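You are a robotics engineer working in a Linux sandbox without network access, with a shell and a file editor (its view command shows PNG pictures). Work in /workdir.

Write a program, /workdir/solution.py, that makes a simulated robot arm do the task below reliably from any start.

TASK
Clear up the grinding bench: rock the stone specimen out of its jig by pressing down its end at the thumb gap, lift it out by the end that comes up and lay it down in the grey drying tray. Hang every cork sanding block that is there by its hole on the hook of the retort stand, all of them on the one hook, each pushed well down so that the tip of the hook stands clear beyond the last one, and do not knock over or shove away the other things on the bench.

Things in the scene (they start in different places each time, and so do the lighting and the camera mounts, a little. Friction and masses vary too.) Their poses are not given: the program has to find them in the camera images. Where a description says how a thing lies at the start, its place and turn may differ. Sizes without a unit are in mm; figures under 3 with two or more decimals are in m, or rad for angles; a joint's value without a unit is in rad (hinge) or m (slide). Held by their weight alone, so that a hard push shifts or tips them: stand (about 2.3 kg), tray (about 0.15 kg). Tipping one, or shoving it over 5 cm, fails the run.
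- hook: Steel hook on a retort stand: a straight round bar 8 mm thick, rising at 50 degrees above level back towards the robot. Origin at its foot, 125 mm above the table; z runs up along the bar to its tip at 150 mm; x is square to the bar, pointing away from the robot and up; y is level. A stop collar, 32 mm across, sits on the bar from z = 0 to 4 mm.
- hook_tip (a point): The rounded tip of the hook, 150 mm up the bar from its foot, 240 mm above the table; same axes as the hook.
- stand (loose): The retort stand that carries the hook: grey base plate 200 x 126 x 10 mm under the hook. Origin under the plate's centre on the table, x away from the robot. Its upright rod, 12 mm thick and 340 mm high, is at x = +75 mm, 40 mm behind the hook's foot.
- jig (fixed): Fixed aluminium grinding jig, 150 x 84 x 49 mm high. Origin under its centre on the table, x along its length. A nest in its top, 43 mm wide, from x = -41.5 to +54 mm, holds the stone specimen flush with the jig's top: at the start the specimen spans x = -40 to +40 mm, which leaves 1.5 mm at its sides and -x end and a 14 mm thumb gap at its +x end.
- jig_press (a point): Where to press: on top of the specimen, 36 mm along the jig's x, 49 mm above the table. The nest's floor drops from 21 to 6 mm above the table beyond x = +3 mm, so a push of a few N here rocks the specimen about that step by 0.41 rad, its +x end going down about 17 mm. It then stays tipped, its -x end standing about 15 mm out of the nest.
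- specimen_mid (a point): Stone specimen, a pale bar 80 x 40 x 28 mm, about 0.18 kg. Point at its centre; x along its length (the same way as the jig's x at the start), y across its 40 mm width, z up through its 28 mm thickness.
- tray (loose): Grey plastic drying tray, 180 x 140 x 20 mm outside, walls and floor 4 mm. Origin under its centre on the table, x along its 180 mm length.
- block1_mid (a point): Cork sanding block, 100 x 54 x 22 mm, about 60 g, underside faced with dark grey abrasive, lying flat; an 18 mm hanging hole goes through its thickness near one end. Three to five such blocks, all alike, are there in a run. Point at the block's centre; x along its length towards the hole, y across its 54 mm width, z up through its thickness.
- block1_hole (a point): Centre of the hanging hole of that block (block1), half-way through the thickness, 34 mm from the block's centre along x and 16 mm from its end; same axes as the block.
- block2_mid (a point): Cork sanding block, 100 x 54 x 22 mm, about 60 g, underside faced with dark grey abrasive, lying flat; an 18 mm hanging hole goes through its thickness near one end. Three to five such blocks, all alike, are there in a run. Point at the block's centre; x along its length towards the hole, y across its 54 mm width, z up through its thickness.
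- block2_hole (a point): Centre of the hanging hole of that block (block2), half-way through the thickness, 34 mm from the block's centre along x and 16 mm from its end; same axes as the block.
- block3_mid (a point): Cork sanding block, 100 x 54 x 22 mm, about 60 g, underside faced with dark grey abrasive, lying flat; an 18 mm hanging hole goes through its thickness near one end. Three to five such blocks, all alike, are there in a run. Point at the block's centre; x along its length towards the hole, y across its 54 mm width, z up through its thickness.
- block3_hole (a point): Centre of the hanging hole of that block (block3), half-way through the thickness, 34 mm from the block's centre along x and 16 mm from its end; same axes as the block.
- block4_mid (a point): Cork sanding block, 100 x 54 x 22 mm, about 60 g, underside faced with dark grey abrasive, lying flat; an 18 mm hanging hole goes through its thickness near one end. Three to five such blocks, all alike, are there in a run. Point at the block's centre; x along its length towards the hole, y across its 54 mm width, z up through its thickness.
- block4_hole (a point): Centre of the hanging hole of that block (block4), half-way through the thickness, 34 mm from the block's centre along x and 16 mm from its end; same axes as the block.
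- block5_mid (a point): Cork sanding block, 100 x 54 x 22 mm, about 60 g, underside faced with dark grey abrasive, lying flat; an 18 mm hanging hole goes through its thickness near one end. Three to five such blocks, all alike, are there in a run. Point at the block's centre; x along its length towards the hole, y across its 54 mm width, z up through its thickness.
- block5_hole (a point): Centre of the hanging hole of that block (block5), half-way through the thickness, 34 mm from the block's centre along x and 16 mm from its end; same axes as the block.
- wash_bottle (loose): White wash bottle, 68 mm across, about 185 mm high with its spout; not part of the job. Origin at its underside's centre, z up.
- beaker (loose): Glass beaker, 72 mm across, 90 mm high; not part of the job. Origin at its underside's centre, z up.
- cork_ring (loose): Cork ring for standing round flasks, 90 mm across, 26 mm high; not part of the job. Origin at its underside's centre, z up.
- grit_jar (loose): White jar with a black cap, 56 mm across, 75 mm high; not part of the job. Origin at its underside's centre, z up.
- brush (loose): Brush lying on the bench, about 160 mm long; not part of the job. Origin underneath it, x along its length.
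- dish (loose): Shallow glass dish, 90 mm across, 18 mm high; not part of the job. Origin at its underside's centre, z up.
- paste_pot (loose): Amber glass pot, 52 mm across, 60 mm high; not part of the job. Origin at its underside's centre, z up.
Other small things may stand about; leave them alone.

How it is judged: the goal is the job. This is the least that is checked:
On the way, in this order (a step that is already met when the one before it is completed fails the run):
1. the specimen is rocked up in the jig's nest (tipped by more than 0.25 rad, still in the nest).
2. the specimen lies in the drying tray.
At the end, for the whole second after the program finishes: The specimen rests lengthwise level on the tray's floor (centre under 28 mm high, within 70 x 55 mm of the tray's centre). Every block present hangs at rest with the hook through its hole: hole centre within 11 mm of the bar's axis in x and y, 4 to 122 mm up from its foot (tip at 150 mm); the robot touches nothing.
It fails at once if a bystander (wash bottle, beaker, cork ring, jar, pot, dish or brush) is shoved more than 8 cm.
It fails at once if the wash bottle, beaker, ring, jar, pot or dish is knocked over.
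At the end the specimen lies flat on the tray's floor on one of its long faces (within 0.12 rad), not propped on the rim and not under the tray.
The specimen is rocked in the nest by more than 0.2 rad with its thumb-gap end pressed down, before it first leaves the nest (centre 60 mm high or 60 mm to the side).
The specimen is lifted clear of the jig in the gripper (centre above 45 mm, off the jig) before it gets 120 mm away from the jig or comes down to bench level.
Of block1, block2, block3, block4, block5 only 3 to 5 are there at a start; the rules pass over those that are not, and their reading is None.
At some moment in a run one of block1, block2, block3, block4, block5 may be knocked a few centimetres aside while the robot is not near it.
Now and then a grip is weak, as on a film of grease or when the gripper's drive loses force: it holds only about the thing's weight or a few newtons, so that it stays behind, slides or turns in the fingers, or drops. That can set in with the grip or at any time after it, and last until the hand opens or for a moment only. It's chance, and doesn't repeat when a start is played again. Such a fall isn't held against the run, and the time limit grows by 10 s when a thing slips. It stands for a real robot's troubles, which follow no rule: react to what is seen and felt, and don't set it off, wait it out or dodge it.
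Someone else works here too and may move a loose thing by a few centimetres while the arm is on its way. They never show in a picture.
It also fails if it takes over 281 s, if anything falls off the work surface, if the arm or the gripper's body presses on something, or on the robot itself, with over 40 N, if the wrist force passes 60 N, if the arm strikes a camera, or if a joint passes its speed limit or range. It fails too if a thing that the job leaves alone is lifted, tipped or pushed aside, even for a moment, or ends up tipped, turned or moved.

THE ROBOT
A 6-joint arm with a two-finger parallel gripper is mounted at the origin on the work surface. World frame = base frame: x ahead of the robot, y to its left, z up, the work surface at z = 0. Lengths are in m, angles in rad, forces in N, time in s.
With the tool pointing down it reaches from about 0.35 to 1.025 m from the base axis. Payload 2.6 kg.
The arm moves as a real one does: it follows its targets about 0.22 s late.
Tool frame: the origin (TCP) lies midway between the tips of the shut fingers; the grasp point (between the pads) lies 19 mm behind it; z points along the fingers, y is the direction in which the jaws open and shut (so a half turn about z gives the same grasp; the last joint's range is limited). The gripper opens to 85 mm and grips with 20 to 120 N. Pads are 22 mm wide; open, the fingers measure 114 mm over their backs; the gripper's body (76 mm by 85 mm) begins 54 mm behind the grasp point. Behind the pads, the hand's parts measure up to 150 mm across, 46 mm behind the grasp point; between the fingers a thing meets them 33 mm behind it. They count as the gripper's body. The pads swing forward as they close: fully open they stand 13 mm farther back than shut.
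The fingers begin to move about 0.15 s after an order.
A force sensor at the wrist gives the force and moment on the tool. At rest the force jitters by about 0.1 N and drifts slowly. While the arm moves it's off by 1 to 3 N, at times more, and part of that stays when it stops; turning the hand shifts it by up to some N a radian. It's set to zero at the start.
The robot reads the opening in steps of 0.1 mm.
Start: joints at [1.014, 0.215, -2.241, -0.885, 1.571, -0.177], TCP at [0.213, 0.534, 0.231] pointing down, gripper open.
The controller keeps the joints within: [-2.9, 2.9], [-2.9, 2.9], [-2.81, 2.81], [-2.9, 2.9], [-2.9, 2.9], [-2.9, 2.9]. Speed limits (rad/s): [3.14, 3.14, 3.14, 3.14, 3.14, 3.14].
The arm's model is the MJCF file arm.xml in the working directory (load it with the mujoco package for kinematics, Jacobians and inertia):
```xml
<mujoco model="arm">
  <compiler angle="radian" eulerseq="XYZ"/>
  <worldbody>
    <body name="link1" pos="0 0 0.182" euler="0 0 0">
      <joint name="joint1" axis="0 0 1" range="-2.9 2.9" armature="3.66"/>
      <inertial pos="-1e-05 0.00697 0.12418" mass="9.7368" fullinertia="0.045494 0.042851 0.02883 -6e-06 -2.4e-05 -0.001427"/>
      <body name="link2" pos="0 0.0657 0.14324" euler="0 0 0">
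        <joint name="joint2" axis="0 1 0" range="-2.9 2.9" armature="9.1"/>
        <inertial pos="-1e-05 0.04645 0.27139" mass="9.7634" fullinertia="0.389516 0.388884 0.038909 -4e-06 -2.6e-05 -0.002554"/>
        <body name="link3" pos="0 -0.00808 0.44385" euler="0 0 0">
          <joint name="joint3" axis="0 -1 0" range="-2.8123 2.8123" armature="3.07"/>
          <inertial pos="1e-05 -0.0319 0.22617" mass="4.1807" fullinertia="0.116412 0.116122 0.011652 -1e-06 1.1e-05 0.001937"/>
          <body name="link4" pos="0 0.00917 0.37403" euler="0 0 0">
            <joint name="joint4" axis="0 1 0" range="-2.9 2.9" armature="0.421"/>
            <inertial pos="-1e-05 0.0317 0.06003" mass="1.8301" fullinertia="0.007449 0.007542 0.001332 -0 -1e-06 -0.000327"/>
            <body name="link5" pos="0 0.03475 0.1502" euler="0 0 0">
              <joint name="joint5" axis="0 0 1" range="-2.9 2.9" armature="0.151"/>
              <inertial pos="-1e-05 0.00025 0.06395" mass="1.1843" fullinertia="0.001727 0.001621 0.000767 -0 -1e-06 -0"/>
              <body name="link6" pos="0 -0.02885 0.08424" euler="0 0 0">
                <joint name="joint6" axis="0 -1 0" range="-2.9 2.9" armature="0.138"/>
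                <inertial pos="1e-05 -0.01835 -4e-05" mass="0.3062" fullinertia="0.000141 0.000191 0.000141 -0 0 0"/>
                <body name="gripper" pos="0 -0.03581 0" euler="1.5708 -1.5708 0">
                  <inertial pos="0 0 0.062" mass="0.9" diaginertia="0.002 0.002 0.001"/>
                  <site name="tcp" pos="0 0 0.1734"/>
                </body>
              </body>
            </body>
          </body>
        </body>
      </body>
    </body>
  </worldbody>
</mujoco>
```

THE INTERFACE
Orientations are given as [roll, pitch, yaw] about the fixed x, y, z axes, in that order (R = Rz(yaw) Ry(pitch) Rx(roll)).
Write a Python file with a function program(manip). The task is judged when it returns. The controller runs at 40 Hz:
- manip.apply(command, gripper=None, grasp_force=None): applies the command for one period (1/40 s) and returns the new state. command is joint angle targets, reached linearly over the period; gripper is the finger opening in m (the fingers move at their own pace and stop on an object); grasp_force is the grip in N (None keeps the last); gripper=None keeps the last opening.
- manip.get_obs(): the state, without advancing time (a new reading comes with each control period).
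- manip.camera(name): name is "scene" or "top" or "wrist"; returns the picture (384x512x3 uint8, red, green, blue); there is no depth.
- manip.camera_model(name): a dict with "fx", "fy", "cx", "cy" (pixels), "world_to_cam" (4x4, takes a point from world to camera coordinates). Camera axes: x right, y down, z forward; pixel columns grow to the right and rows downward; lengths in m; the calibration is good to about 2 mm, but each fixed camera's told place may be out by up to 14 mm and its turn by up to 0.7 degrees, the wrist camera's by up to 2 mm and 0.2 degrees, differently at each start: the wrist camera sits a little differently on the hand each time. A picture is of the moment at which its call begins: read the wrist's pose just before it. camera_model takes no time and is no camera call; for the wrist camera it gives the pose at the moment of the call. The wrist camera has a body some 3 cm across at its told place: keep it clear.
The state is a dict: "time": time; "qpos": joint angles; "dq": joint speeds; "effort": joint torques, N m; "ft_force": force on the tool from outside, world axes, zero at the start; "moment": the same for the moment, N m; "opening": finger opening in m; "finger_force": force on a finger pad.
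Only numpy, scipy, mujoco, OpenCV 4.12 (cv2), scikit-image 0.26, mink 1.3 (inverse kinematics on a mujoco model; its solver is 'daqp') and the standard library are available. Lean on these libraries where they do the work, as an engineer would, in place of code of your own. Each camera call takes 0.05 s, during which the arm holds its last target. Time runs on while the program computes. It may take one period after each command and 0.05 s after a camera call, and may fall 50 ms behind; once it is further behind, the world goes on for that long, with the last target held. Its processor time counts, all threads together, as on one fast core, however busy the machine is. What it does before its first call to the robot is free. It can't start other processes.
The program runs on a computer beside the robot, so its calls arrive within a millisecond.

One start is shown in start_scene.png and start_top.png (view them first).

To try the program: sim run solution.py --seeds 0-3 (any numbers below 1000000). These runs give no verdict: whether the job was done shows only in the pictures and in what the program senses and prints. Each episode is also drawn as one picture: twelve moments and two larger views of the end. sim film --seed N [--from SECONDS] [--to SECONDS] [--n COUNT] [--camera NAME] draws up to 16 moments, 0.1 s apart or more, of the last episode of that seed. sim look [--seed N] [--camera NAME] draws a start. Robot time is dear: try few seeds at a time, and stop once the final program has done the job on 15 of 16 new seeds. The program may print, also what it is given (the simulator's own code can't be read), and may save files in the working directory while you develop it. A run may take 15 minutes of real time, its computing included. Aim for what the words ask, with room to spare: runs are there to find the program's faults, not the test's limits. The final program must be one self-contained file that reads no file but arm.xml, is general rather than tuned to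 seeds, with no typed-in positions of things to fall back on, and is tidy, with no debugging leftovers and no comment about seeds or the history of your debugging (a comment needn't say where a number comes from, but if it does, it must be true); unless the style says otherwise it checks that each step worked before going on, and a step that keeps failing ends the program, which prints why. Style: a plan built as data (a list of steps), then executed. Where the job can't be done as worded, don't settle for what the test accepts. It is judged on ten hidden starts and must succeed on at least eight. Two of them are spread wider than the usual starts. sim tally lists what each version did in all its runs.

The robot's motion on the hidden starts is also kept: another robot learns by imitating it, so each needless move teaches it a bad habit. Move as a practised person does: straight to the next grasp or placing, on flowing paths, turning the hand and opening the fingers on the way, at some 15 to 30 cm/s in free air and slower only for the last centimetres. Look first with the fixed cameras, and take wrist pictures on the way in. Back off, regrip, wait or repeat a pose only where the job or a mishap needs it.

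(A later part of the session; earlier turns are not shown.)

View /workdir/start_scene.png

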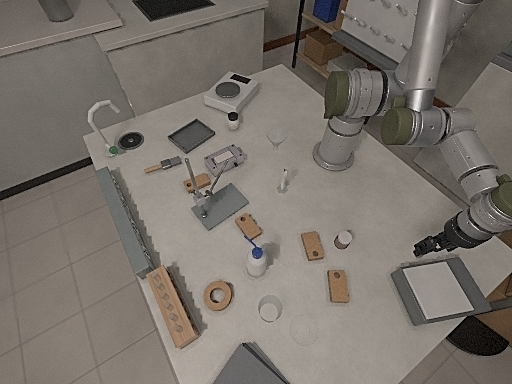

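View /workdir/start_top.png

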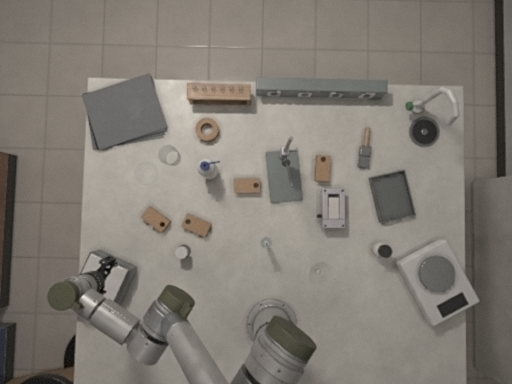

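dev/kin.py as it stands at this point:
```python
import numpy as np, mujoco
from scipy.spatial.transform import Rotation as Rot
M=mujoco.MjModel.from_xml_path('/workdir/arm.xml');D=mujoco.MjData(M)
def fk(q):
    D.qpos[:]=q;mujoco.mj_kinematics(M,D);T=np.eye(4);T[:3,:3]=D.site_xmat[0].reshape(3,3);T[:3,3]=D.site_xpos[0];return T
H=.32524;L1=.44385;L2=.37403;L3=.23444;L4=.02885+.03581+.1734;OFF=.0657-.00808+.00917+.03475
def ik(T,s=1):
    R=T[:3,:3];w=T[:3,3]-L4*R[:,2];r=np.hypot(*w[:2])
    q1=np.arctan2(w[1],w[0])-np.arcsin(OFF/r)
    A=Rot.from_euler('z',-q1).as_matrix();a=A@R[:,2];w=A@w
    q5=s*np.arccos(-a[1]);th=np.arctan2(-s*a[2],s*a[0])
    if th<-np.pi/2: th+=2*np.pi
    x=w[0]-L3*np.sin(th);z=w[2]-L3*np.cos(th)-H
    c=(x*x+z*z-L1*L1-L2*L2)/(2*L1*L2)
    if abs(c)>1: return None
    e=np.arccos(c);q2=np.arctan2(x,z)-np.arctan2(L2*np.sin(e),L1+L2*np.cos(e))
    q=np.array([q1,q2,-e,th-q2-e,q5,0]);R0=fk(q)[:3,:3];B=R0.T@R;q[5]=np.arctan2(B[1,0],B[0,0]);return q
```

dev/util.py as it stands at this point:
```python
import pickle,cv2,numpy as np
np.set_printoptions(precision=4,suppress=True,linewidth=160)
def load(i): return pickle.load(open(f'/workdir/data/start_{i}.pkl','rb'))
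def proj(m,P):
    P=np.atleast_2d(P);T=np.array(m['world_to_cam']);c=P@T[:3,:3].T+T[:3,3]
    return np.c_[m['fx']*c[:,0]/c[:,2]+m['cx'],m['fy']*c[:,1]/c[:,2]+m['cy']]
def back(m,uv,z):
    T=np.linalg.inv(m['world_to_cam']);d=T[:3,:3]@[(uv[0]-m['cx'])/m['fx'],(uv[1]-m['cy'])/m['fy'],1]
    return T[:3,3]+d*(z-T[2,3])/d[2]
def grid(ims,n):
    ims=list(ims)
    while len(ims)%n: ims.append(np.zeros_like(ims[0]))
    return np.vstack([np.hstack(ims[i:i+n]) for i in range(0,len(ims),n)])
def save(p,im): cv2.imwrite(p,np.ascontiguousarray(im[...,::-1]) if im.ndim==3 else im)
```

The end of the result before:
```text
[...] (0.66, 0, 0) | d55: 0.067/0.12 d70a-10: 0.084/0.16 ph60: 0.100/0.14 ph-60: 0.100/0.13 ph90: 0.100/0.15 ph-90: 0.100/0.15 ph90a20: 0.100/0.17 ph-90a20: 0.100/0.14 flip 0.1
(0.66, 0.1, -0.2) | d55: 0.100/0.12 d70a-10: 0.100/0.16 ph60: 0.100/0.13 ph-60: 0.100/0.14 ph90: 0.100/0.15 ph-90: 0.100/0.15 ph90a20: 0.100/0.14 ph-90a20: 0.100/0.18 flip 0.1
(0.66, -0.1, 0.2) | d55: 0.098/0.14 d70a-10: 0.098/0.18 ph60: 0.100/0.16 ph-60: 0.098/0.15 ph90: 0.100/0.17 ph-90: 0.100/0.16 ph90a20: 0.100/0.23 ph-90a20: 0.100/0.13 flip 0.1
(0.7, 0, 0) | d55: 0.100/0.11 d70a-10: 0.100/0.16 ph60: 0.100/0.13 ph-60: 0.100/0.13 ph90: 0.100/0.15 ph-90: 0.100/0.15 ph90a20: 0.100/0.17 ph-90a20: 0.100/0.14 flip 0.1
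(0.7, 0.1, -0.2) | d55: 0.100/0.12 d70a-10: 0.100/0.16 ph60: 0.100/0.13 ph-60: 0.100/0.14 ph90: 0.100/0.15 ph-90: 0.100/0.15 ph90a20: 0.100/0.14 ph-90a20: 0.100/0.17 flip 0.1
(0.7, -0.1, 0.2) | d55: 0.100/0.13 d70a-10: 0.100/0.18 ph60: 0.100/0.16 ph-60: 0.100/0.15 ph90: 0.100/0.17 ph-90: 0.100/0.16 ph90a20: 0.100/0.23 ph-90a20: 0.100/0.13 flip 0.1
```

```bash
cd /workdir; cat > dev/peek.py <<'E'
import sys;sys.path.insert(0,'/workdir/dev')
import numpy as np,pickle
from kin import *
def down(x,y,z,yaw,tilt=0):
    T=np.eye(4);T[:3,3]=x,y,z;T[:3,:3]=(Rot.from_euler('z',yaw)*Rot.from_euler('y',-tilt,degrees=True)*Rot.from_euler('x',np.pi)).as_matrix();return T
def program(manip):
    S={'q':manip.get_obs()['qpos'].copy()};out=[]
    def go(T,g=None,shot=True,f=None):
        q=S['q'];tgt=ik(T);n=int(40*max(1.2,np.abs(tgt-q).max()*1.3))
        for k in range(n):
            s=(1-np.cos(np.pi*(k+1)/n))/2;manip.apply(q+s*(tgt-q),g,f)
        S['q']=tgt
        if not shot: return
        for k in range(14):o=manip.apply(tgt)
        d={'obs':o};print(o['opening'],o['finger_force'],o['ft_force'].round(1))
        for c in ['wrist','top','scene']: d[c]=(manip.camera_model(c),manip.camera(c))
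        out.append(d);return d
    go(down(.45,.3,.33,.4),shot=False)
    go(down(.45,-.1,.33,0))
    go(down(.45,-.35,.3,0),0,shot=False)
    go(down(.50,-.41,.16,0),0)
    go(down(.52,-.41,.09,0),0)
    go(down(.45,-.3,.25,0),.07,shot=False)
    go(down(.42,-.2,.15,0))
    go(down(.42,-.1,.25,0),shot=False)
    go(down(.45,0,.2,.8),shot=False)
    d=go(down(.448,-.006,.10,.8,-10))
    pickle.dump(out,open('data/peek.pkl','wb'))
E
sim run dev/peek.py --seeds 3
python - <<'E'
import sys;sys.path.insert(0,'dev')
from util import *
o=pickle.load(open('data/peek.pkl','rb'))
save('/tmp/a.png',grid([cv2.resize(d['wrist'][1],None,fx=1.8,fy=1.8,interpolation=cv2.INTER_CUBIC) for d in o],2))
E
```

View /tmp/a.png

```text
seed 3: ran (15.8 s)
  peaks (forces smoothed over 0.04 s; joint_speed as a share of its limit): {'wrist_N': 1.51, 'joint_speed': 0.34}; upsets: ['tray was moved 25 mm at 6.2 s']
  printed:
    0.085407 0.0 [-0.1 -0.7 -0.8]
    0.0 0.0 [ 0.5 -0.5 -0.5]
    0.0 0.0 [-0.2 -0.8 -0.6]
    0.06997199999999999 0.0 [-0.1 -1.2 -0.7]
    0.06997199999999999 0.0 [ 0.3 -0.7 -0.6]
seed 3 drawn, picture: /workdir/pics/film_26_3.png
1 run
```

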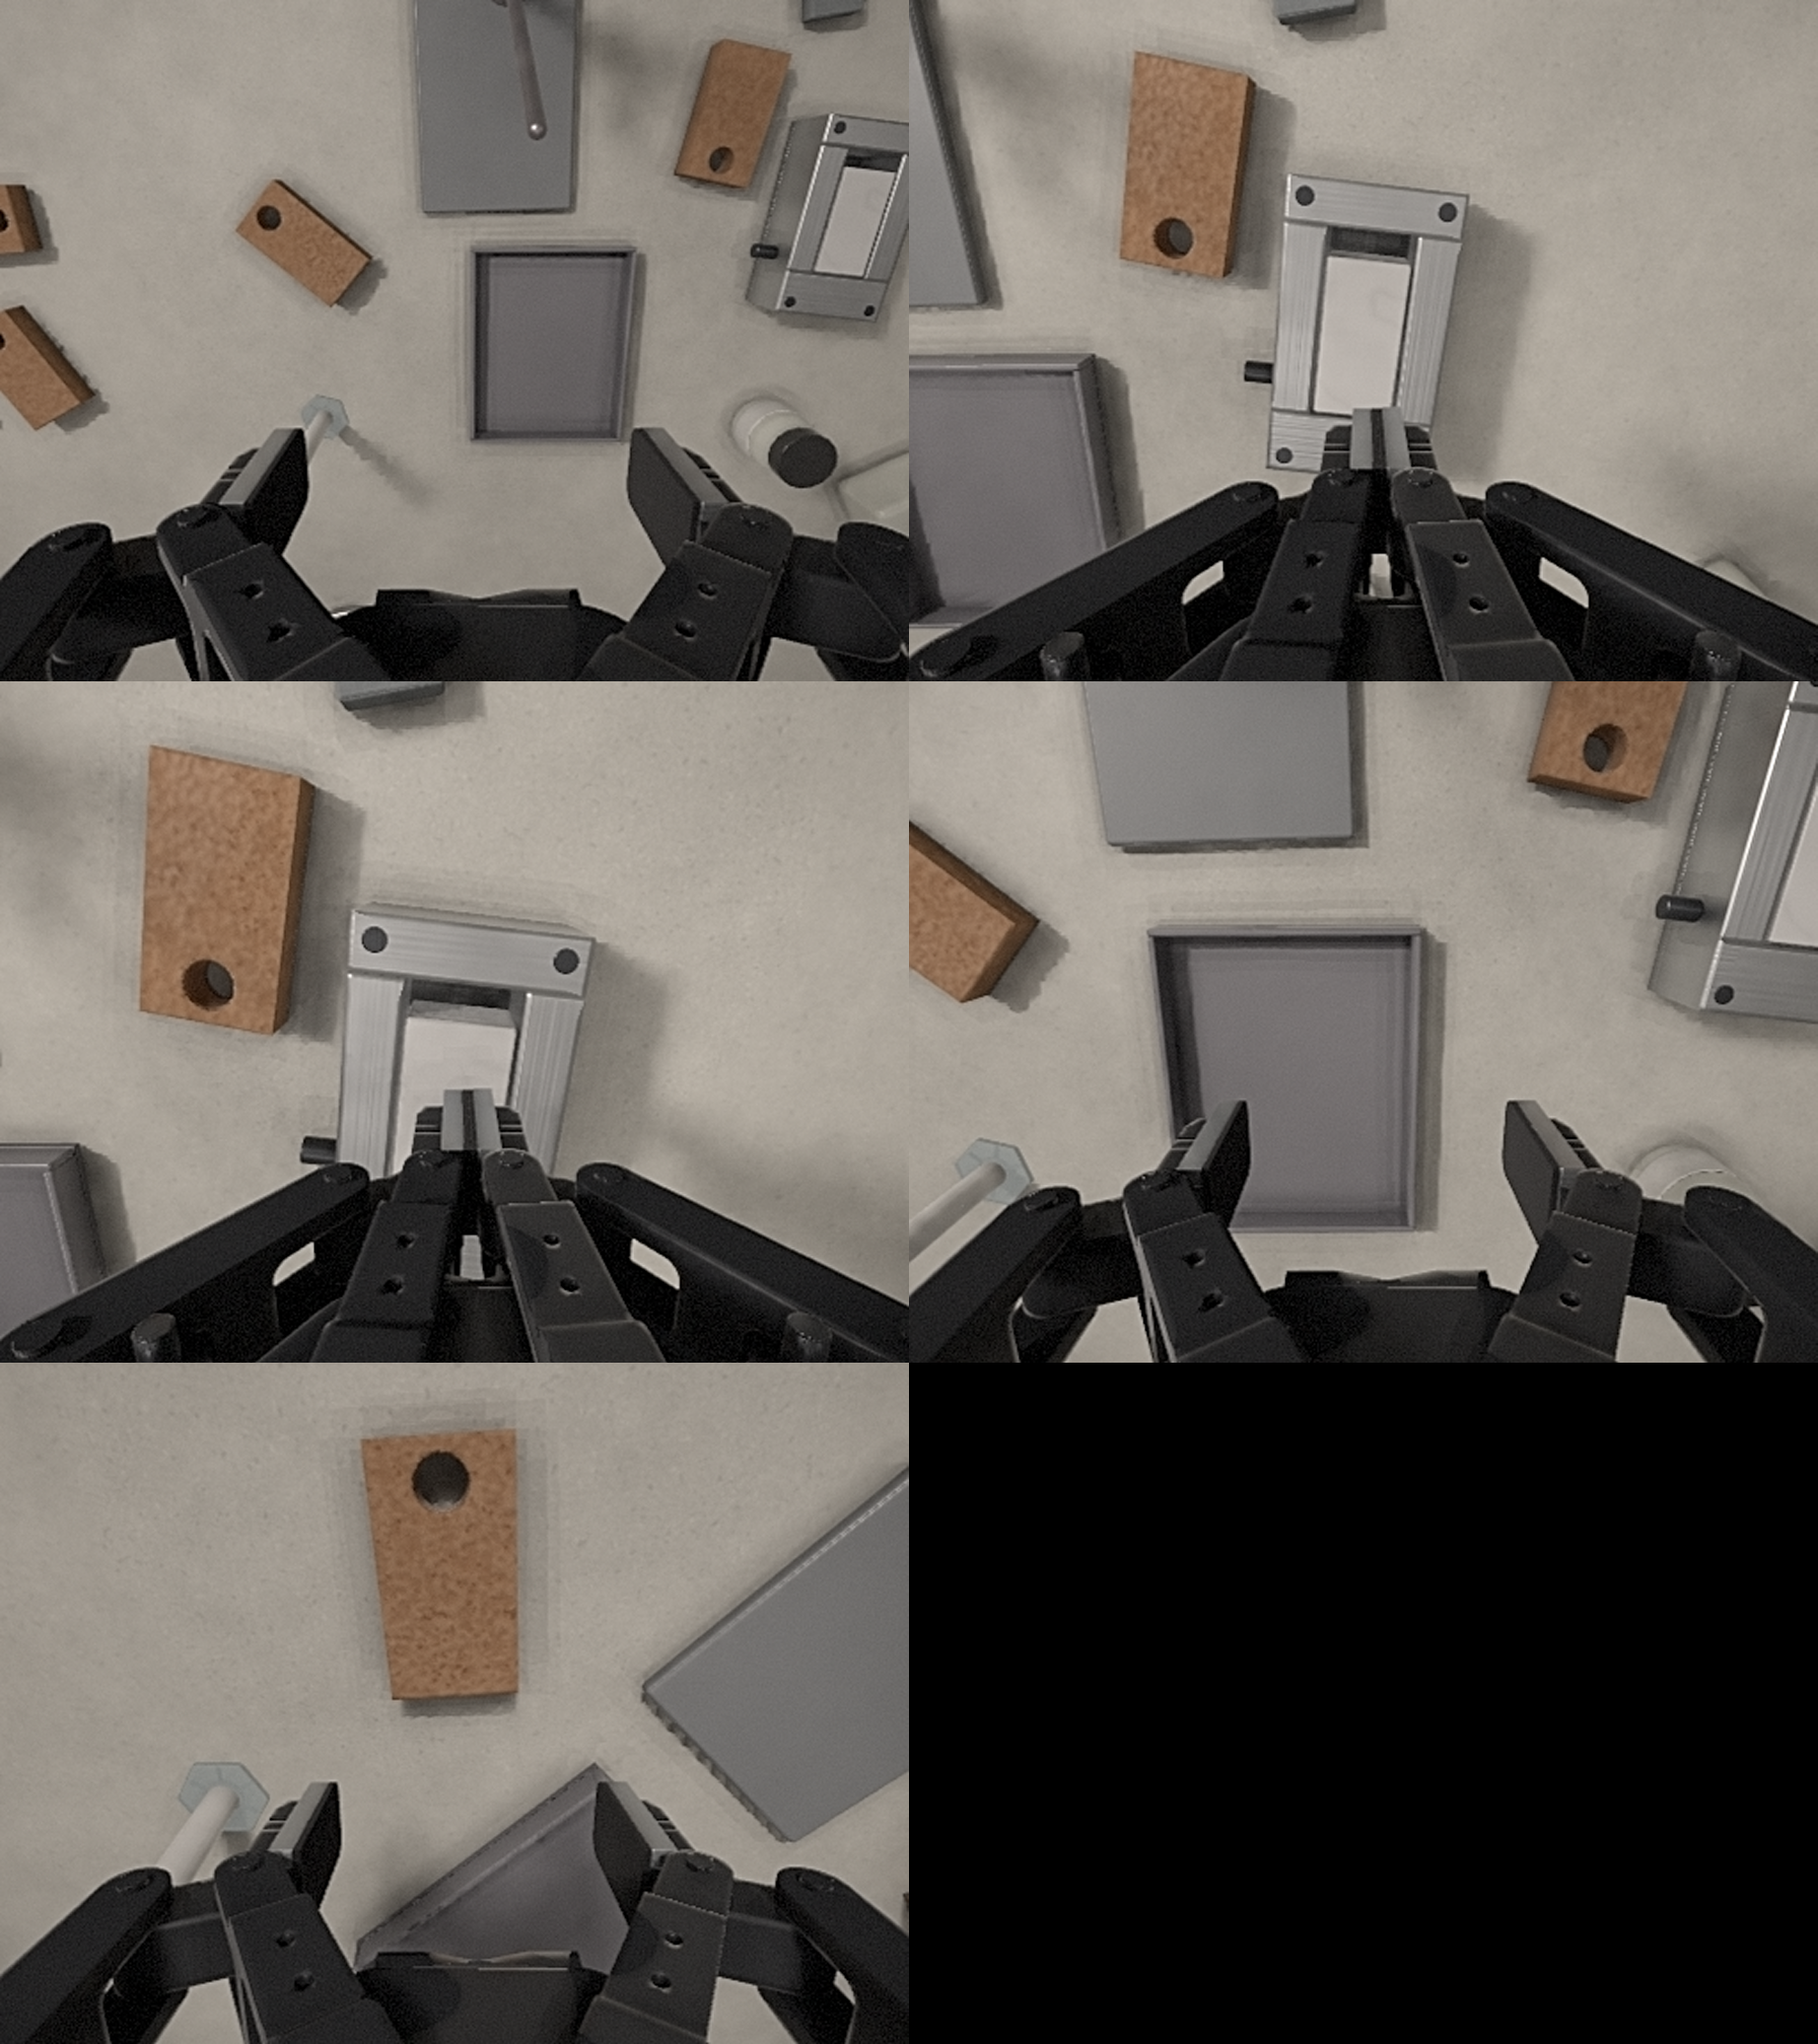

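```bash
cd /workdir; python - <<'E'
import sys;sys.path.insert(0,'dev')
from util import *
o=pickle.load(open('data/peek.pkl','rb'))
# jig ortho at top height
ims=[]
for k in [1,2]:
    m,im=o[k]['wrist']
    X,Y=np.meshgrid(np.arange(.62,.42,-.00025),np.arange(-.33,-.48,-.00025),indexing='ij')
    uv=proj(m,np.c_[X.ravel(),Y.ravel(),0*X.ravel()+.049]).astype('f4').reshape(*X.shape,2)
    ims.append(cv2.remap(im,uv,None,cv2.INTER_CUBIC))
    g=cv2.GaussianBlur(ims[-1][...,1],(0,0),2);n,l,s,c=cv2.connectedComponentsWithStats((g<75).astype('u1'))
    print([(round(.62-b*.00025,4),round(-.33-a*.00025,4),int(x[4])) for (a,b),x in zip(c,s) if 300<x[4]<1500])
    print([back(m,p,.049) for p in [(725/1.775-1024/2+512-0,0)]][:0])
save('/tmp/a.png',grid(ims,2))
cs=[]
for i in range(24):
    d=load(i);m,im=d['top']
    cs.append(cv2.resize(im[120:270,290:440],None,fx=2.2,fy=2.2,interpolation=cv2.INTER_CUBIC))
save('/tmp/b.png',grid(cs,6))
E
```

View /tmp/a.png

View /tmp/b.png

```text
[(np.float64(0.5674), np.float64(-0.3783), 770), (np.float64(0.5598), np.float64(-0.4441), 757), (np.float64(0.5143), np.float64(-0.4263), 461), (np.float64(0.4602), np.float64(-0.3852), 655), (np.float64(0.4354), np.float64(-0.3631), 799)]
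[]
[(np.float64(0.5675), np.float64(-0.3783), 637), (np.float64(0.5599), np.float64(-0.4442), 789), (np.float64(0.5214), np.float64(-0.4271), 466)]
[]
```

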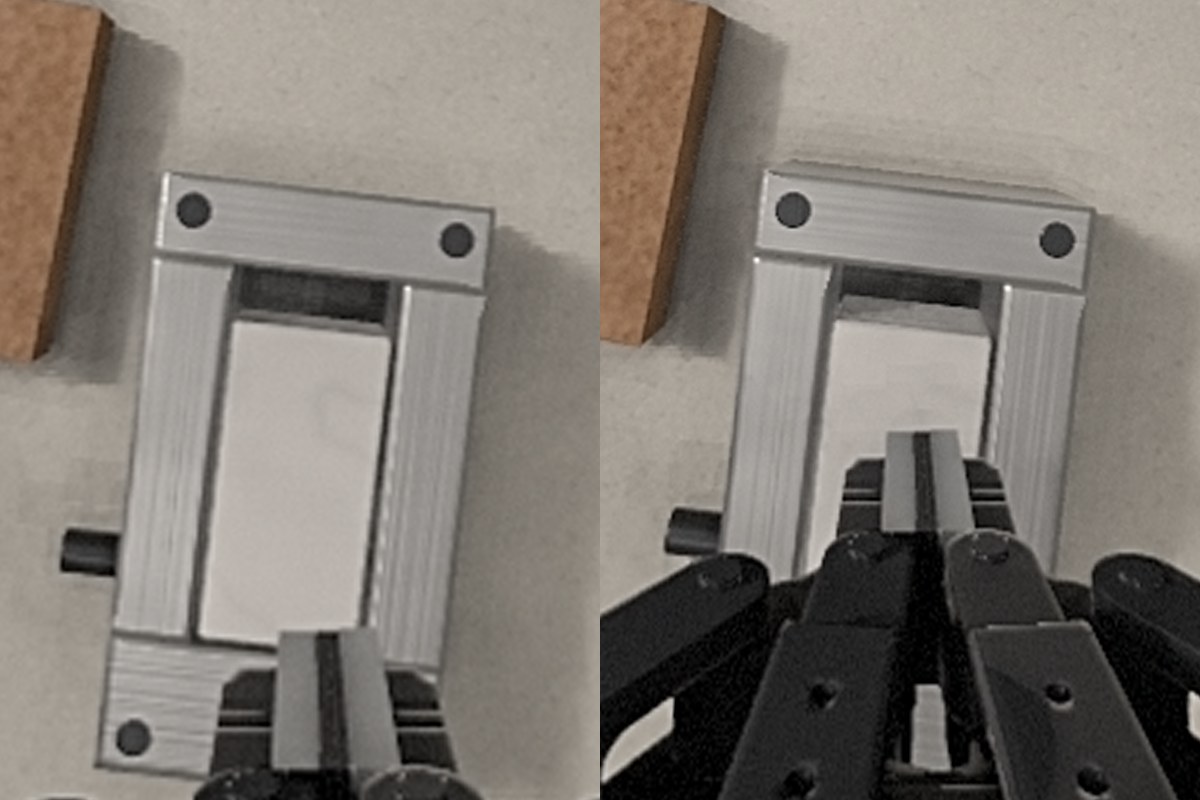

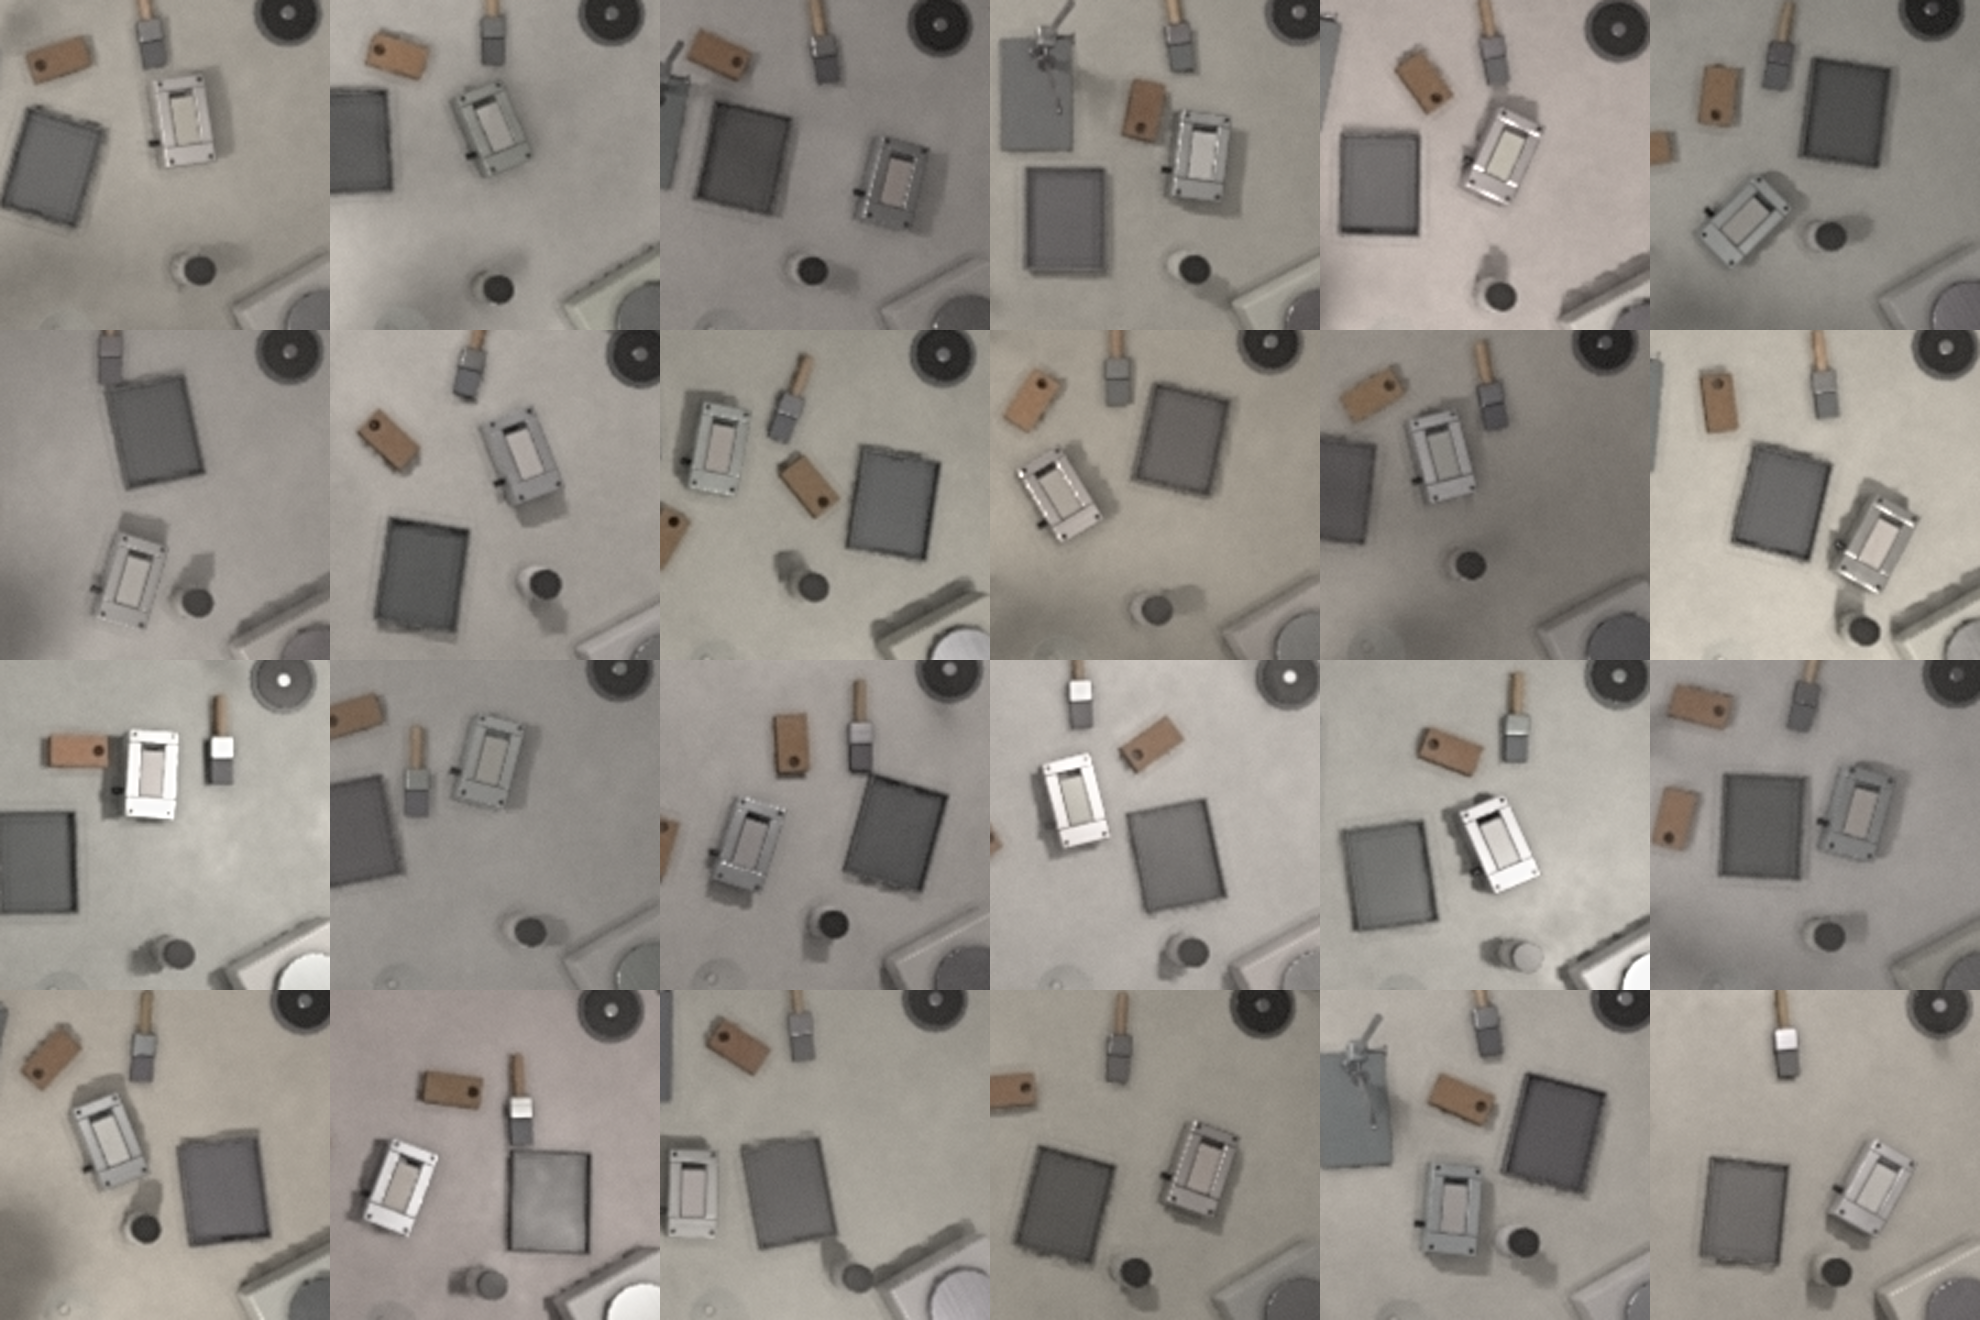

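```bash
cd /workdir; mkdir -p src; cat > src/a_head.py <<'E'
"""Clear the grinding bench: specimen from its jig to the tray, cork blocks onto the hook.

The fixed cameras give the layout; wrist pictures taken on the way in correct each move.
The job is a list of steps (make_plan) that execute() works through; every step checks its
own result. Poses are 4x4 matrices; lengths are in m, angles in rad.
"""
import itertools
from dataclasses import dataclass, field
from functools import cached_property

import cv2
import mujoco
import numpy as np
from scipy import ndimage
from scipy.spatial.transform import Rotation

cv2.setNumThreads(1)


class Failed(Exception):
    """A step did not have the effect it should have had."""


# ---------------------------------------------------------------- geometry

def frame(x=0.0, y=0.0, z=0.0, roll=0.0, pitch=0.0, yaw=0.0):
    pose = np.eye(4)
    pose[:3, :3] = Rotation.from_euler("xyz", [roll, pitch, yaw]).as_matrix()
    pose[:3, 3] = x, y, z
    return pose


def shifted(pose, offset):
    """The pose moved by an offset in world axes."""
    pose = pose.copy()
    pose[:3, 3] += offset
    return pose


def transform(pose, points):
    return np.asarray(points) @ pose[:3, :3].T + pose[:3, 3]


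def distance(a, b):
    return np.linalg.norm(a[:3, 3] - b[:3, 3])


def turn(a, b):
    return np.arccos(np.clip((np.trace(a[:3, :3].T @ b[:3, :3]) - 1) / 2, -1, 1))


def smoothstep(s):
    s = np.clip(s, 0, 1)
    return s * s * (3 - 2 * s)


inv = np.linalg.inv
UP = np.array([0.0, 0.0, 1.0])
POINT_DOWN = frame(roll=np.pi)

BLOCK = np.array([0.100, 0.054, 0.022])
HOLE_X, HOLE_RADIUS = 0.034, 0.009
SPECIMEN = np.array([0.080, 0.040, 0.028])
JIG = np.array([0.150, 0.084, 0.049])
JIG_BOLT, BOLT_RADIUS = (0.066, 0.033), 0.0042
NEST_X, NEST_WIDTH = (-0.0415, 0.054), 0.043
NEST_STEP, ROCK_ANGLE = frame(0.003, 0, 0.021), 0.41
TRAY, TRAY_FLOOR = np.array([0.180, 0.140, 0.020]), 0.004
PLATE = np.array([0.200, 0.126, 0.010])
ROD_X, ROD_RADIUS, ROD_HEIGHT = 0.075, 0.006, 0.340
HOOK = frame(0.035, 0, 0.125, pitch=np.radians(-40))
HOOK_LENGTH, HOOK_RADIUS, COLLAR = 0.150, 0.004, 0.004
ROUND_THINGS = {"bottle": (0.034, 0.185), "beaker": (0.036, 0.090),      # radius, height
                "jar": (0.028, 0.075), "pot": (0.026, 0.060)}
BENCH = ((0.10, 0.90), (-0.70, 0.70))                                    # searched x and y range

E
cat > src/b_vision.py <<'E'

# ---------------------------------------------------------------- vision

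class View:
    """One picture with its camera model."""

    def __init__(self, model, picture):
        self.picture = picture
        self.focal = np.array([model["fx"], model["fy"]])
        self.centre = np.array([model["cx"], model["cy"]])
        self.from_world = np.array(model["world_to_cam"])
        self.hidden = np.zeros(picture.shape[:2], np.uint8)

    @property
    def eye(self):
        return inv(self.from_world)[:3, 3]

    @cached_property
    def rgb(self):
        return cv2.GaussianBlur(self.picture.astype(np.float32), (0, 0), 0.6) + 8

    @cached_property
    def light(self):
        """Log brightness, scaled so that a plain edge is a step of 1."""
        return np.log(cv2.cvtColor(self.rgb, cv2.COLOR_RGB2GRAY)) / 0.15

    @cached_property
    def warmth(self):
        """Log of red over blue, relative to the bench."""
        warmth = np.log(self.rgb[..., 0] / self.rgb[..., 2])
        return warmth - np.percentile(warmth[::6, ::6], 35)

    @cached_property
    def cork(self):
        """0 on anything grey, 2 on cork."""
        return np.clip((self.warmth - 0.10) / 0.15, 0, 2)

    def project(self, points):
        local = transform(self.from_world, points)
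        return self.focal * local[..., :2] / np.maximum(local[..., 2:], 1e-3) + self.centre

    def pixel_size(self, points):
        return transform(self.from_world, points)[..., 2] / self.focal[0]

    def on_plane(self, pixel, height):
        ray = self.from_world[:3, :3].T @ np.append((pixel - self.centre) / self.focal, 1)
        return self.eye + ray * (height - self.eye[2]) / ray[2]

    def sees(self, pixels):
        return sample(self.hidden, pixels[None], outside=1)[0] == 0

    def hide(self, points, margin):
        """Leave the convex hull of the points, widened by a margin in pixels, out of all fits."""
        hull = cv2.convexHull(np.clip(self.project(points), -2000, 2000).astype(np.int32))
        cv2.fillConvexPoly(self.hidden, hull, 1)
        cv2.polylines(self.hidden, [hull], True, 1, 2 * margin)

    def rectified(self, image, area, height, cell):
        """The image laid on a level plane: rows run along x and columns along y."""
        x, y = np.meshgrid(np.arange(*area[0], cell), np.arange(*area[1], cell), indexing="ij")
        return sample(image, self.project(np.dstack([x, y, np.full_like(x, height)])))


def sample(image, pixels, outside=None):
    border = cv2.BORDER_REPLICATE if outside is None else cv2.BORDER_CONSTANT
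    return cv2.remap(image, np.asarray(pixels, np.float32), None, cv2.INTER_LINEAR,
                     borderMode=border, borderValue=outside or 0)


# An outline is an array of edge points: position, direction, sideways offset, kind.
# The kind tells how the left of the edge (a ring's inside) compares with its right.
HIGHER, LOWER, DIFFERENT, DARK_LINE = 1, -1, 0, 2


def edge(start, end, kind, count, offset=0.0):
    start, end = np.array(start, float), np.array(end, float)
    points = start + np.outer((np.arange(count) + 0.5) / count, end - start)
    direction = (end - start) / np.linalg.norm(end - start)
    return np.hstack([points, np.tile([*direction, offset, kind], (count, 1))])


def rectangle(size, z, kind, spacing):
    corners = [(sx * size[0] / 2, sy * size[1] / 2, z) for sx, sy in ((1, -1), (1, 1), (-1, 1), (-1, -1))]
    return np.vstack([edge(a, b, kind, round(np.linalg.norm(np.subtract(a, b)) / spacing))
                      for a, b in zip(corners, np.roll(corners, -1, axis=0))])


def ring(x, y, z, radius, kind, count):
    return np.array([[x + radius * np.cos(a), y + radius * np.sin(a), z, -np.sin(a), np.cos(a), 0, 0, kind]
                     for a in np.linspace(0, 2 * np.pi, count, endpoint=False)])


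def bar(start, end, radius, count):
    return np.vstack([edge(start, end, DIFFERENT, count, side * radius) for side in (1, -1)])


def silhouette(size, pose, view):
    """Outline of a box about its centre, taking in the side faces that the camera sees."""
    outline = rectangle(size, size[2] / 2, HIGHER, 0.004)
    outward = np.cross(outline[:, 3:6], UP)
    facing = np.sum((transform(inv(pose), view.eye) - outline[:, :3]) * outward, axis=1) > 0
    outline[facing, 2] = -size[2] / 2 + 0.002
    return outline


def bolts(count):
    return np.vstack([ring(sx * JIG_BOLT[0], sy * JIG_BOLT[1], JIG[2], BOLT_RADIUS, LOWER, count)
                      for sx in (1, -1) for sy in (1, -1)])


def jig_from_afar():
    z, x, y = JIG[2], SPECIMEN[0] / 2, NEST_WIDTH / 2
    return np.vstack([bolts(6), edge((x, -y, z), (x, y, z), HIGHER, 8),
                      edge((NEST_X[1], -y, z), (NEST_X[1], y, z), LOWER, 8),
                      edge((NEST_X[0], -y, z), (NEST_X[0], y, z), DARK_LINE, 4),
                      edge((-x, y, z), (x, y, z), DARK_LINE, 8), edge((-x, -y, z), (x, -y, z), DARK_LINE, 8)])


JIG_FAR = jig_from_afar()
JIG_NEAR = np.vstack([bolts(16), rectangle(SPECIMEN, JIG[2], HIGHER, 0.005)])
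TRAY_RIM = rectangle(TRAY, TRAY[2], LOWER, 0.008)
PLATE_RIM = rectangle(PLATE, PLATE[2], LOWER, 0.008)
ROD_AND_HOOK = np.vstack([bar((ROD_X, 0, 0.15), (ROD_X, 0, ROD_HEIGHT), ROD_RADIUS, 14),
                          bar(*transform(HOOK, [(0, 0, 0.02), (0, 0, HOOK_LENGTH)]), HOOK_RADIUS, 18)])
STAND = np.vstack([PLATE_RIM, ROD_AND_HOOK])
HOLE_RIM = ring(HOLE_X, 0, BLOCK[2] / 2, HOLE_RADIUS, LOWER, 20)
FLAT = {"x": 0.008, "y": 0.008, "yaw": 0.08}


def edge_pixels(view, outline, pose):
    """Where an outline's points fall in the picture, and the unit vectors to their right."""
    points = transform(pose, outline[:, :3])
    pixels = view.project(points)
    along = view.project(points + 1e-3 * outline[:, 3:6] @ pose[:3, :3].T) - pixels
    right = np.c_[-along[:, 1], along[:, 0]] / np.linalg.norm(along, axis=1, keepdims=True)
    return pixels + right * (outline[:, 6] / view.pixel_size(points))[:, None], right


def fit(view, image, outline, pose, reach):
    """Move a pose within reach (per own axis) until the outline lies on the image's edges.

    Returns the pose and the outline's mean edge response, from -1 to 1 (0 if it is out of sight).
    """
    axes, span = list(reach), np.array(list(reach.values()))
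    ticks = np.linspace(-1, 1, 9 if len(axes) <= 3 else 5)
    grid = np.array(list(itertools.product(ticks, repeat=len(axes))))
    while True:
        pixels, right = edge_pixels(view, outline, pose)
        seen = view.sees(pixels)
        if seen.sum() < 12:
            return pose, 0.0
        moved = np.array([edge_pixels(view, outline[seen], pose @ frame(**{axis: s / 10}))[0]
                          for axis, s in zip(axes, span)])
        pixels, right, kind = pixels[seen], right[seen], outline[seen, 7]
        slopes = 10 * (moved - pixels)
        step = (ticks[1] - ticks[0]) * np.linalg.norm(slopes, axis=2).mean(axis=1).max()
        blurred = cv2.GaussianBlur(image, (0, 0), step / 3) if step > 1.5 else image
        tried = (pixels + np.tensordot(grid, slopes, 1)).astype(np.float32)
        gap = (right * max(1.1, 0.6 * step)).astype(np.float32)
        lhs, rhs = sample(blurred, tried - gap), sample(blurred, tried + gap)
        response = np.where(kind == DIFFERENT, np.abs(lhs - rhs), (lhs - rhs) * kind.astype(np.float32))
        if np.any(kind == DARK_LINE):
            response = np.where(kind == DARK_LINE, np.minimum(lhs, rhs) - sample(blurred, tried), response)
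        scores = (response / (1 + np.abs(response))).mean(axis=1)
        pose = pose @ frame(**dict(zip(axes, grid[np.argmax(scores)] * span)))
        if step < 0.3:
            return pose, float(scores.max())
        span = span * (0.3 if len(axes) <= 3 else 0.5)


def peaks(score, count, spacing):
    """The best local maxima of a score map, as index pairs."""
    spots = np.argwhere(score == cv2.dilate(score, np.ones((spacing, spacing), np.uint8)))
    return spots[np.argsort(-score[tuple(spots.T)])[:count]]


def search(view, image, outline, yaws, count, area=BENCH, cell=0.004):
    """Look for a level outline anywhere in an area; returns (pose, score) pairs, best first."""
    flat = view.rectified(image, area, outline[0, 2], cell)
    flat = np.tanh((flat - cv2.GaussianBlur(flat, (0, 0), 3)) / 1.5)
    half = int(np.linalg.norm(outline[:, :2], axis=1).max() / cell) + 3
    line = outline[:, 7] == DARK_LINE
    right = np.cross(outline[:, 3:6], UP) * cell
    spots = np.vstack([outline[:, :3] - right, outline[:, :3] + right, outline[:, :3]])
    weights = np.r_[np.where(line, 0.5, outline[:, 7]), np.where(line, 0.5, -outline[:, 7]), -1.0 * line]
    maps = []
    for yaw in yaws:
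        kernel = np.zeros((2 * half + 1, 2 * half + 1), np.float32)
        cells = np.round(transform(frame(yaw=yaw), spots)[:, :2] / cell).astype(int) + half
        np.add.at(kernel, tuple(cells.T), weights)
        maps.append(cv2.filter2D(flat, -1, kernel, borderType=cv2.BORDER_CONSTANT))
    maps = np.array(maps)
    found = [fit(view, image, outline, frame(area[0][0] + i * cell, area[1][0] + j * cell,
                                             yaw=yaws[np.argmax(maps[:, i, j])]), FLAT)
             for i, j in peaks(maps.max(axis=0), count, 15)]
    return sorted(found, key=lambda item: -item[1])


def around(pose, radius):
    return [(c - radius, c + radius) for c in pose[:2, 3]]


def find_boxes(view, mask, size, area=BENCH, cell=0.004):
    """Centre poses of the boxes of one size whose top faces show in a 0..1 mask."""
    flat = view.rectified(mask, area, size[2], cell)
    if not np.any(flat > 0.5):
        return []
    half = int((np.hypot(*size[:2]) / 2 + 0.014) / cell)
    u, v = np.mgrid[-half:half + 1, -half:half + 1] * cell
    yaws, maps = np.radians(np.arange(0, 180, 10)), []
    for yaw in yaws:
        beyond = np.maximum(np.abs(u * np.cos(yaw) + v * np.sin(yaw)) - size[0] / 2,
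                            np.abs(v * np.cos(yaw) - u * np.sin(yaw)) - size[1] / 2)
        inside, border = beyond < 0, (beyond > 0.003) & (beyond < 0.012)
        maps.append(cv2.filter2D(flat, -1, inside / inside.sum() - border / border.sum()))
    maps = np.array(maps)
    best = maps.max(axis=0)
    return [frame(area[0][0] + i * cell, area[1][0] + j * cell, size[2] / 2, yaw=yaws[np.argmax(maps[:, i, j])])
            for i, j in peaks(best, 8, int(0.08 / cell) | 1) if best[i, j] > 0.6]


def find_blocks(view, area=BENCH):
    """Poses of the blocks that lie cork side up."""
    blocks = []
    for pose in find_boxes(view, view.cork / 2, BLOCK, area):
        pose, score = fit(view, view.cork, silhouette(BLOCK, pose, view), pose, {**FLAT, "yaw": 0.15})
        ends = [pose, pose @ frame(yaw=np.pi)]
        holes = [fit(view, view.light, HOLE_RIM, end, {"x": 0.001})[1] for end in ends]
        if score > 0.35 and max(holes) > 0.3:
            blocks.append(ends[np.argmax(holes)])
    return blocks

E
cat > dev/t_survey.py <<'E'
import sys,time;sys.path.insert(0,'dev')
from util import load,grid,save,pickle
exec(open('src/a_head.py').read()+open('src/b_vision.py').read())
def draw(im,v,o,p,c,k=2):
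    for u in edge_pixels(v,o,p)[0]: cv2.circle(im,tuple(((u+.5)*k).astype(int)),1,c,-1)
ims=[]
for i in range(24):
    d=load(i);v=View(*d['top']);t=[time.process_time()]
    B=find_blocks(v);t.append(time.process_time())
    J=search(v,v.light,JIG_FAR,np.radians(np.arange(0,360,8)),4);t.append(time.process_time())
    T=search(v,v.light,TRAY_RIM,np.radians(np.arange(0,180,6)),3);t.append(time.process_time())
    S=search(v,v.light,PLATE_RIM,np.radians(np.arange(-60,61,6)),3);t.append(time.process_time())
    f=lambda L:[round(s,2) for p,s in L]
    print(i,len(B),f(J),f(T),f(S),S[0][0][:2,3].round(3),np.diff(t).round(2))
    im=cv2.resize(d['top'][1],None,fx=2,fy=2)
    for b in B: draw(im,v,np.vstack([silhouette(BLOCK,b,v),HOLE_RIM]),b,(0,255,0))
    draw(im,v,JIG_FAR,J[0][0],(255,0,0));draw(im,v,TRAY_RIM,T[0][0],(0,0,255));draw(im,v,STAND,S[0][0],(255,255,0))
    ims.append(im[180:560,220:880])
save('/tmp/a.png',grid(ims[:12],3));save('/tmp/b.png',grid(ims[12:],3))
E
OMP_NUM_THREADS=1 OPENBLAS_NUM_THREADS=1 python dev/t_survey.py
```

```text
0 0 [0.47, 0.29, 0.16, 0.12] [0.67, 0.43, 0.4] [0.37, 0.32, 0.21] [ 0.499 -0.156] [0.12 0.22 0.22 0.18]
1 5 [0.49, 0.26, 0.21, 0.2] [0.72, 0.48, 0.32] [0.64, 0.38, 0.24] [0.653 0.132] [0.09 0.22 0.18 0.14]
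2 3 [0.4, 0.25, 0.25, 0.21] [0.73, 0.46, 0.27] [0.37, 0.35, 0.33] [ 0.513 -0.228] [0.08 0.19 0.18 0.12]
3 0 [0.44, 0.27, 0.24, 0.22] [0.59, 0.35, 0.35] [0.5, 0.4, 0.21] [ 0.605 -0.139] [0.07 0.2  0.16 0.11]
4 0 [0.54, 0.25, 0.25, 0.22] [0.74, 0.31, 0.3] [0.53, 0.41, 0.4] [ 0.663 -0.012] [0.06 0.17 0.16 0.14]
5 1 [0.54, 0.29, 0.17, 0.16] [0.73, 0.48, 0.22] [0.62, 0.46, 0.18] [0.589 0.11 ] [0.08 0.18 0.18 0.17]
6 0 [0.53, 0.24, 0.24, 0.23] [0.65, 0.34, 0.25] [0.56, 0.42, 0.29] [0.658 0.087] [0.1  0.27 0.25 0.17]
7 0 [0.48, 0.26, 0.25, 0.21] [0.71, 0.26, 0.21] [0.6, 0.44, 0.31] [0.639 0.038] [0.1  0.26 0.2  0.13]
8 0 [0.54, 0.25, 0.23, 0.22] [0.69, 0.36, 0.23] [0.62, 0.41, 0.39] [ 0.644 -0.018] [0.07 0.19 0.17 0.12]
9 0 [0.48, 0.22, 0.21, 0.21] [0.68, 0.44, 0.35] [0.58, 0.36, 0.3] [0.697 0.012] [0.07 0.2  0.17 0.13]
10 0 [0.45, 0.24, 0.22, 0.2] [0.67, 0.38, 0.33] [0.53, 0.34, 0.2] [0.586 0.081] [0.07 0.19 0.17 0.12]
11 0 [0.42, 0.36, 0.24, 0.21] [0.75, 0.42, 0.36] [0.59, 0.42, 0.17] [ 0.628 -0.01 ] [0.06 0.19 0.16 0.13]
12 3 [0.3, 0.22, 0.18, 0.16] [0.7, 0.36, 0.33] [0.39, 0.34, 0.26] [ 0.421 -0.137] [0.08 0.16 0.17 0.12]
13 0 [0.51, 0.27, 0.22, 0.2] [0.7, 0.25, 0.24] [0.43, 0.35, 0.34] [0.624 0.167] [0.06 0.18 0.16 0.12]
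14 3 [0.53, 0.25, 0.21, 0.21] [0.71, 0.26, 0.25] [0.58, 0.45, 0.18] [0.627 0.081] [0.08 0.19 0.17 0.12]
15 0 [0.27, 0.22, 0.22, 0.2] [0.71, 0.31, 0.31] [0.58, 0.37, 0.28] [0.604 0.057] [0.07 0.18 0.17 0.12]
16 0 [0.4, 0.33, 0.29, 0.28] [0.68, 0.38, 0.34] [0.41, 0.39, 0.37] [ 0.18  -0.566] [0.07 0.18 0.17 0.13]
17 0 [0.47, 0.23, 0.22, 0.13] [0.71, 0.42, 0.23] [0.55, 0.37, 0.35] [0.527 0.048] [0.07 0.19 0.16 0.12]
18 0 [0.55, 0.26, 0.25, 0.24] [0.7, 0.33, 0.31] [0.57, 0.42, 0.42] [0.647 0.024] [0.07 0.18 0.16 0.12]
19 0 [0.3, 0.28, 0.26, 0.2] [0.68, 0.39, 0.26] [0.53, 0.37, 0.32] [0.681 0.12 ] [0.06 0.19 0.17 0.12]
20 0 [0.52, 0.29, 0.29, 0.17] [0.63, 0.37, 0.33] [0.61, 0.41, 0.29] [ 0.67 -0.06] [0.06 0.19 0.16 0.13]
21 0 [0.5, 0.29, 0.26, 0.24] [0.72, 0.3, 0.28] [0.54, 0.37, 0.31] [0.691 0.052] [0.07 0.19 0.17 0.12]
22 0 [0.55, 0.27, 0.24, 0.2] [0.73, 0.39, 0.38] [0.53, 0.38, 0.2] [ 0.565 -0.115] [0.07 0.19 0.17 0.12]
23 0 [0.5, 0.32, 0.23, 0.2] [0.67, 0.37, 0.28] [0.59, 0.41, 0.22] [0.591 0.13 ] [0.07 0.19 0.18 0.12]
```

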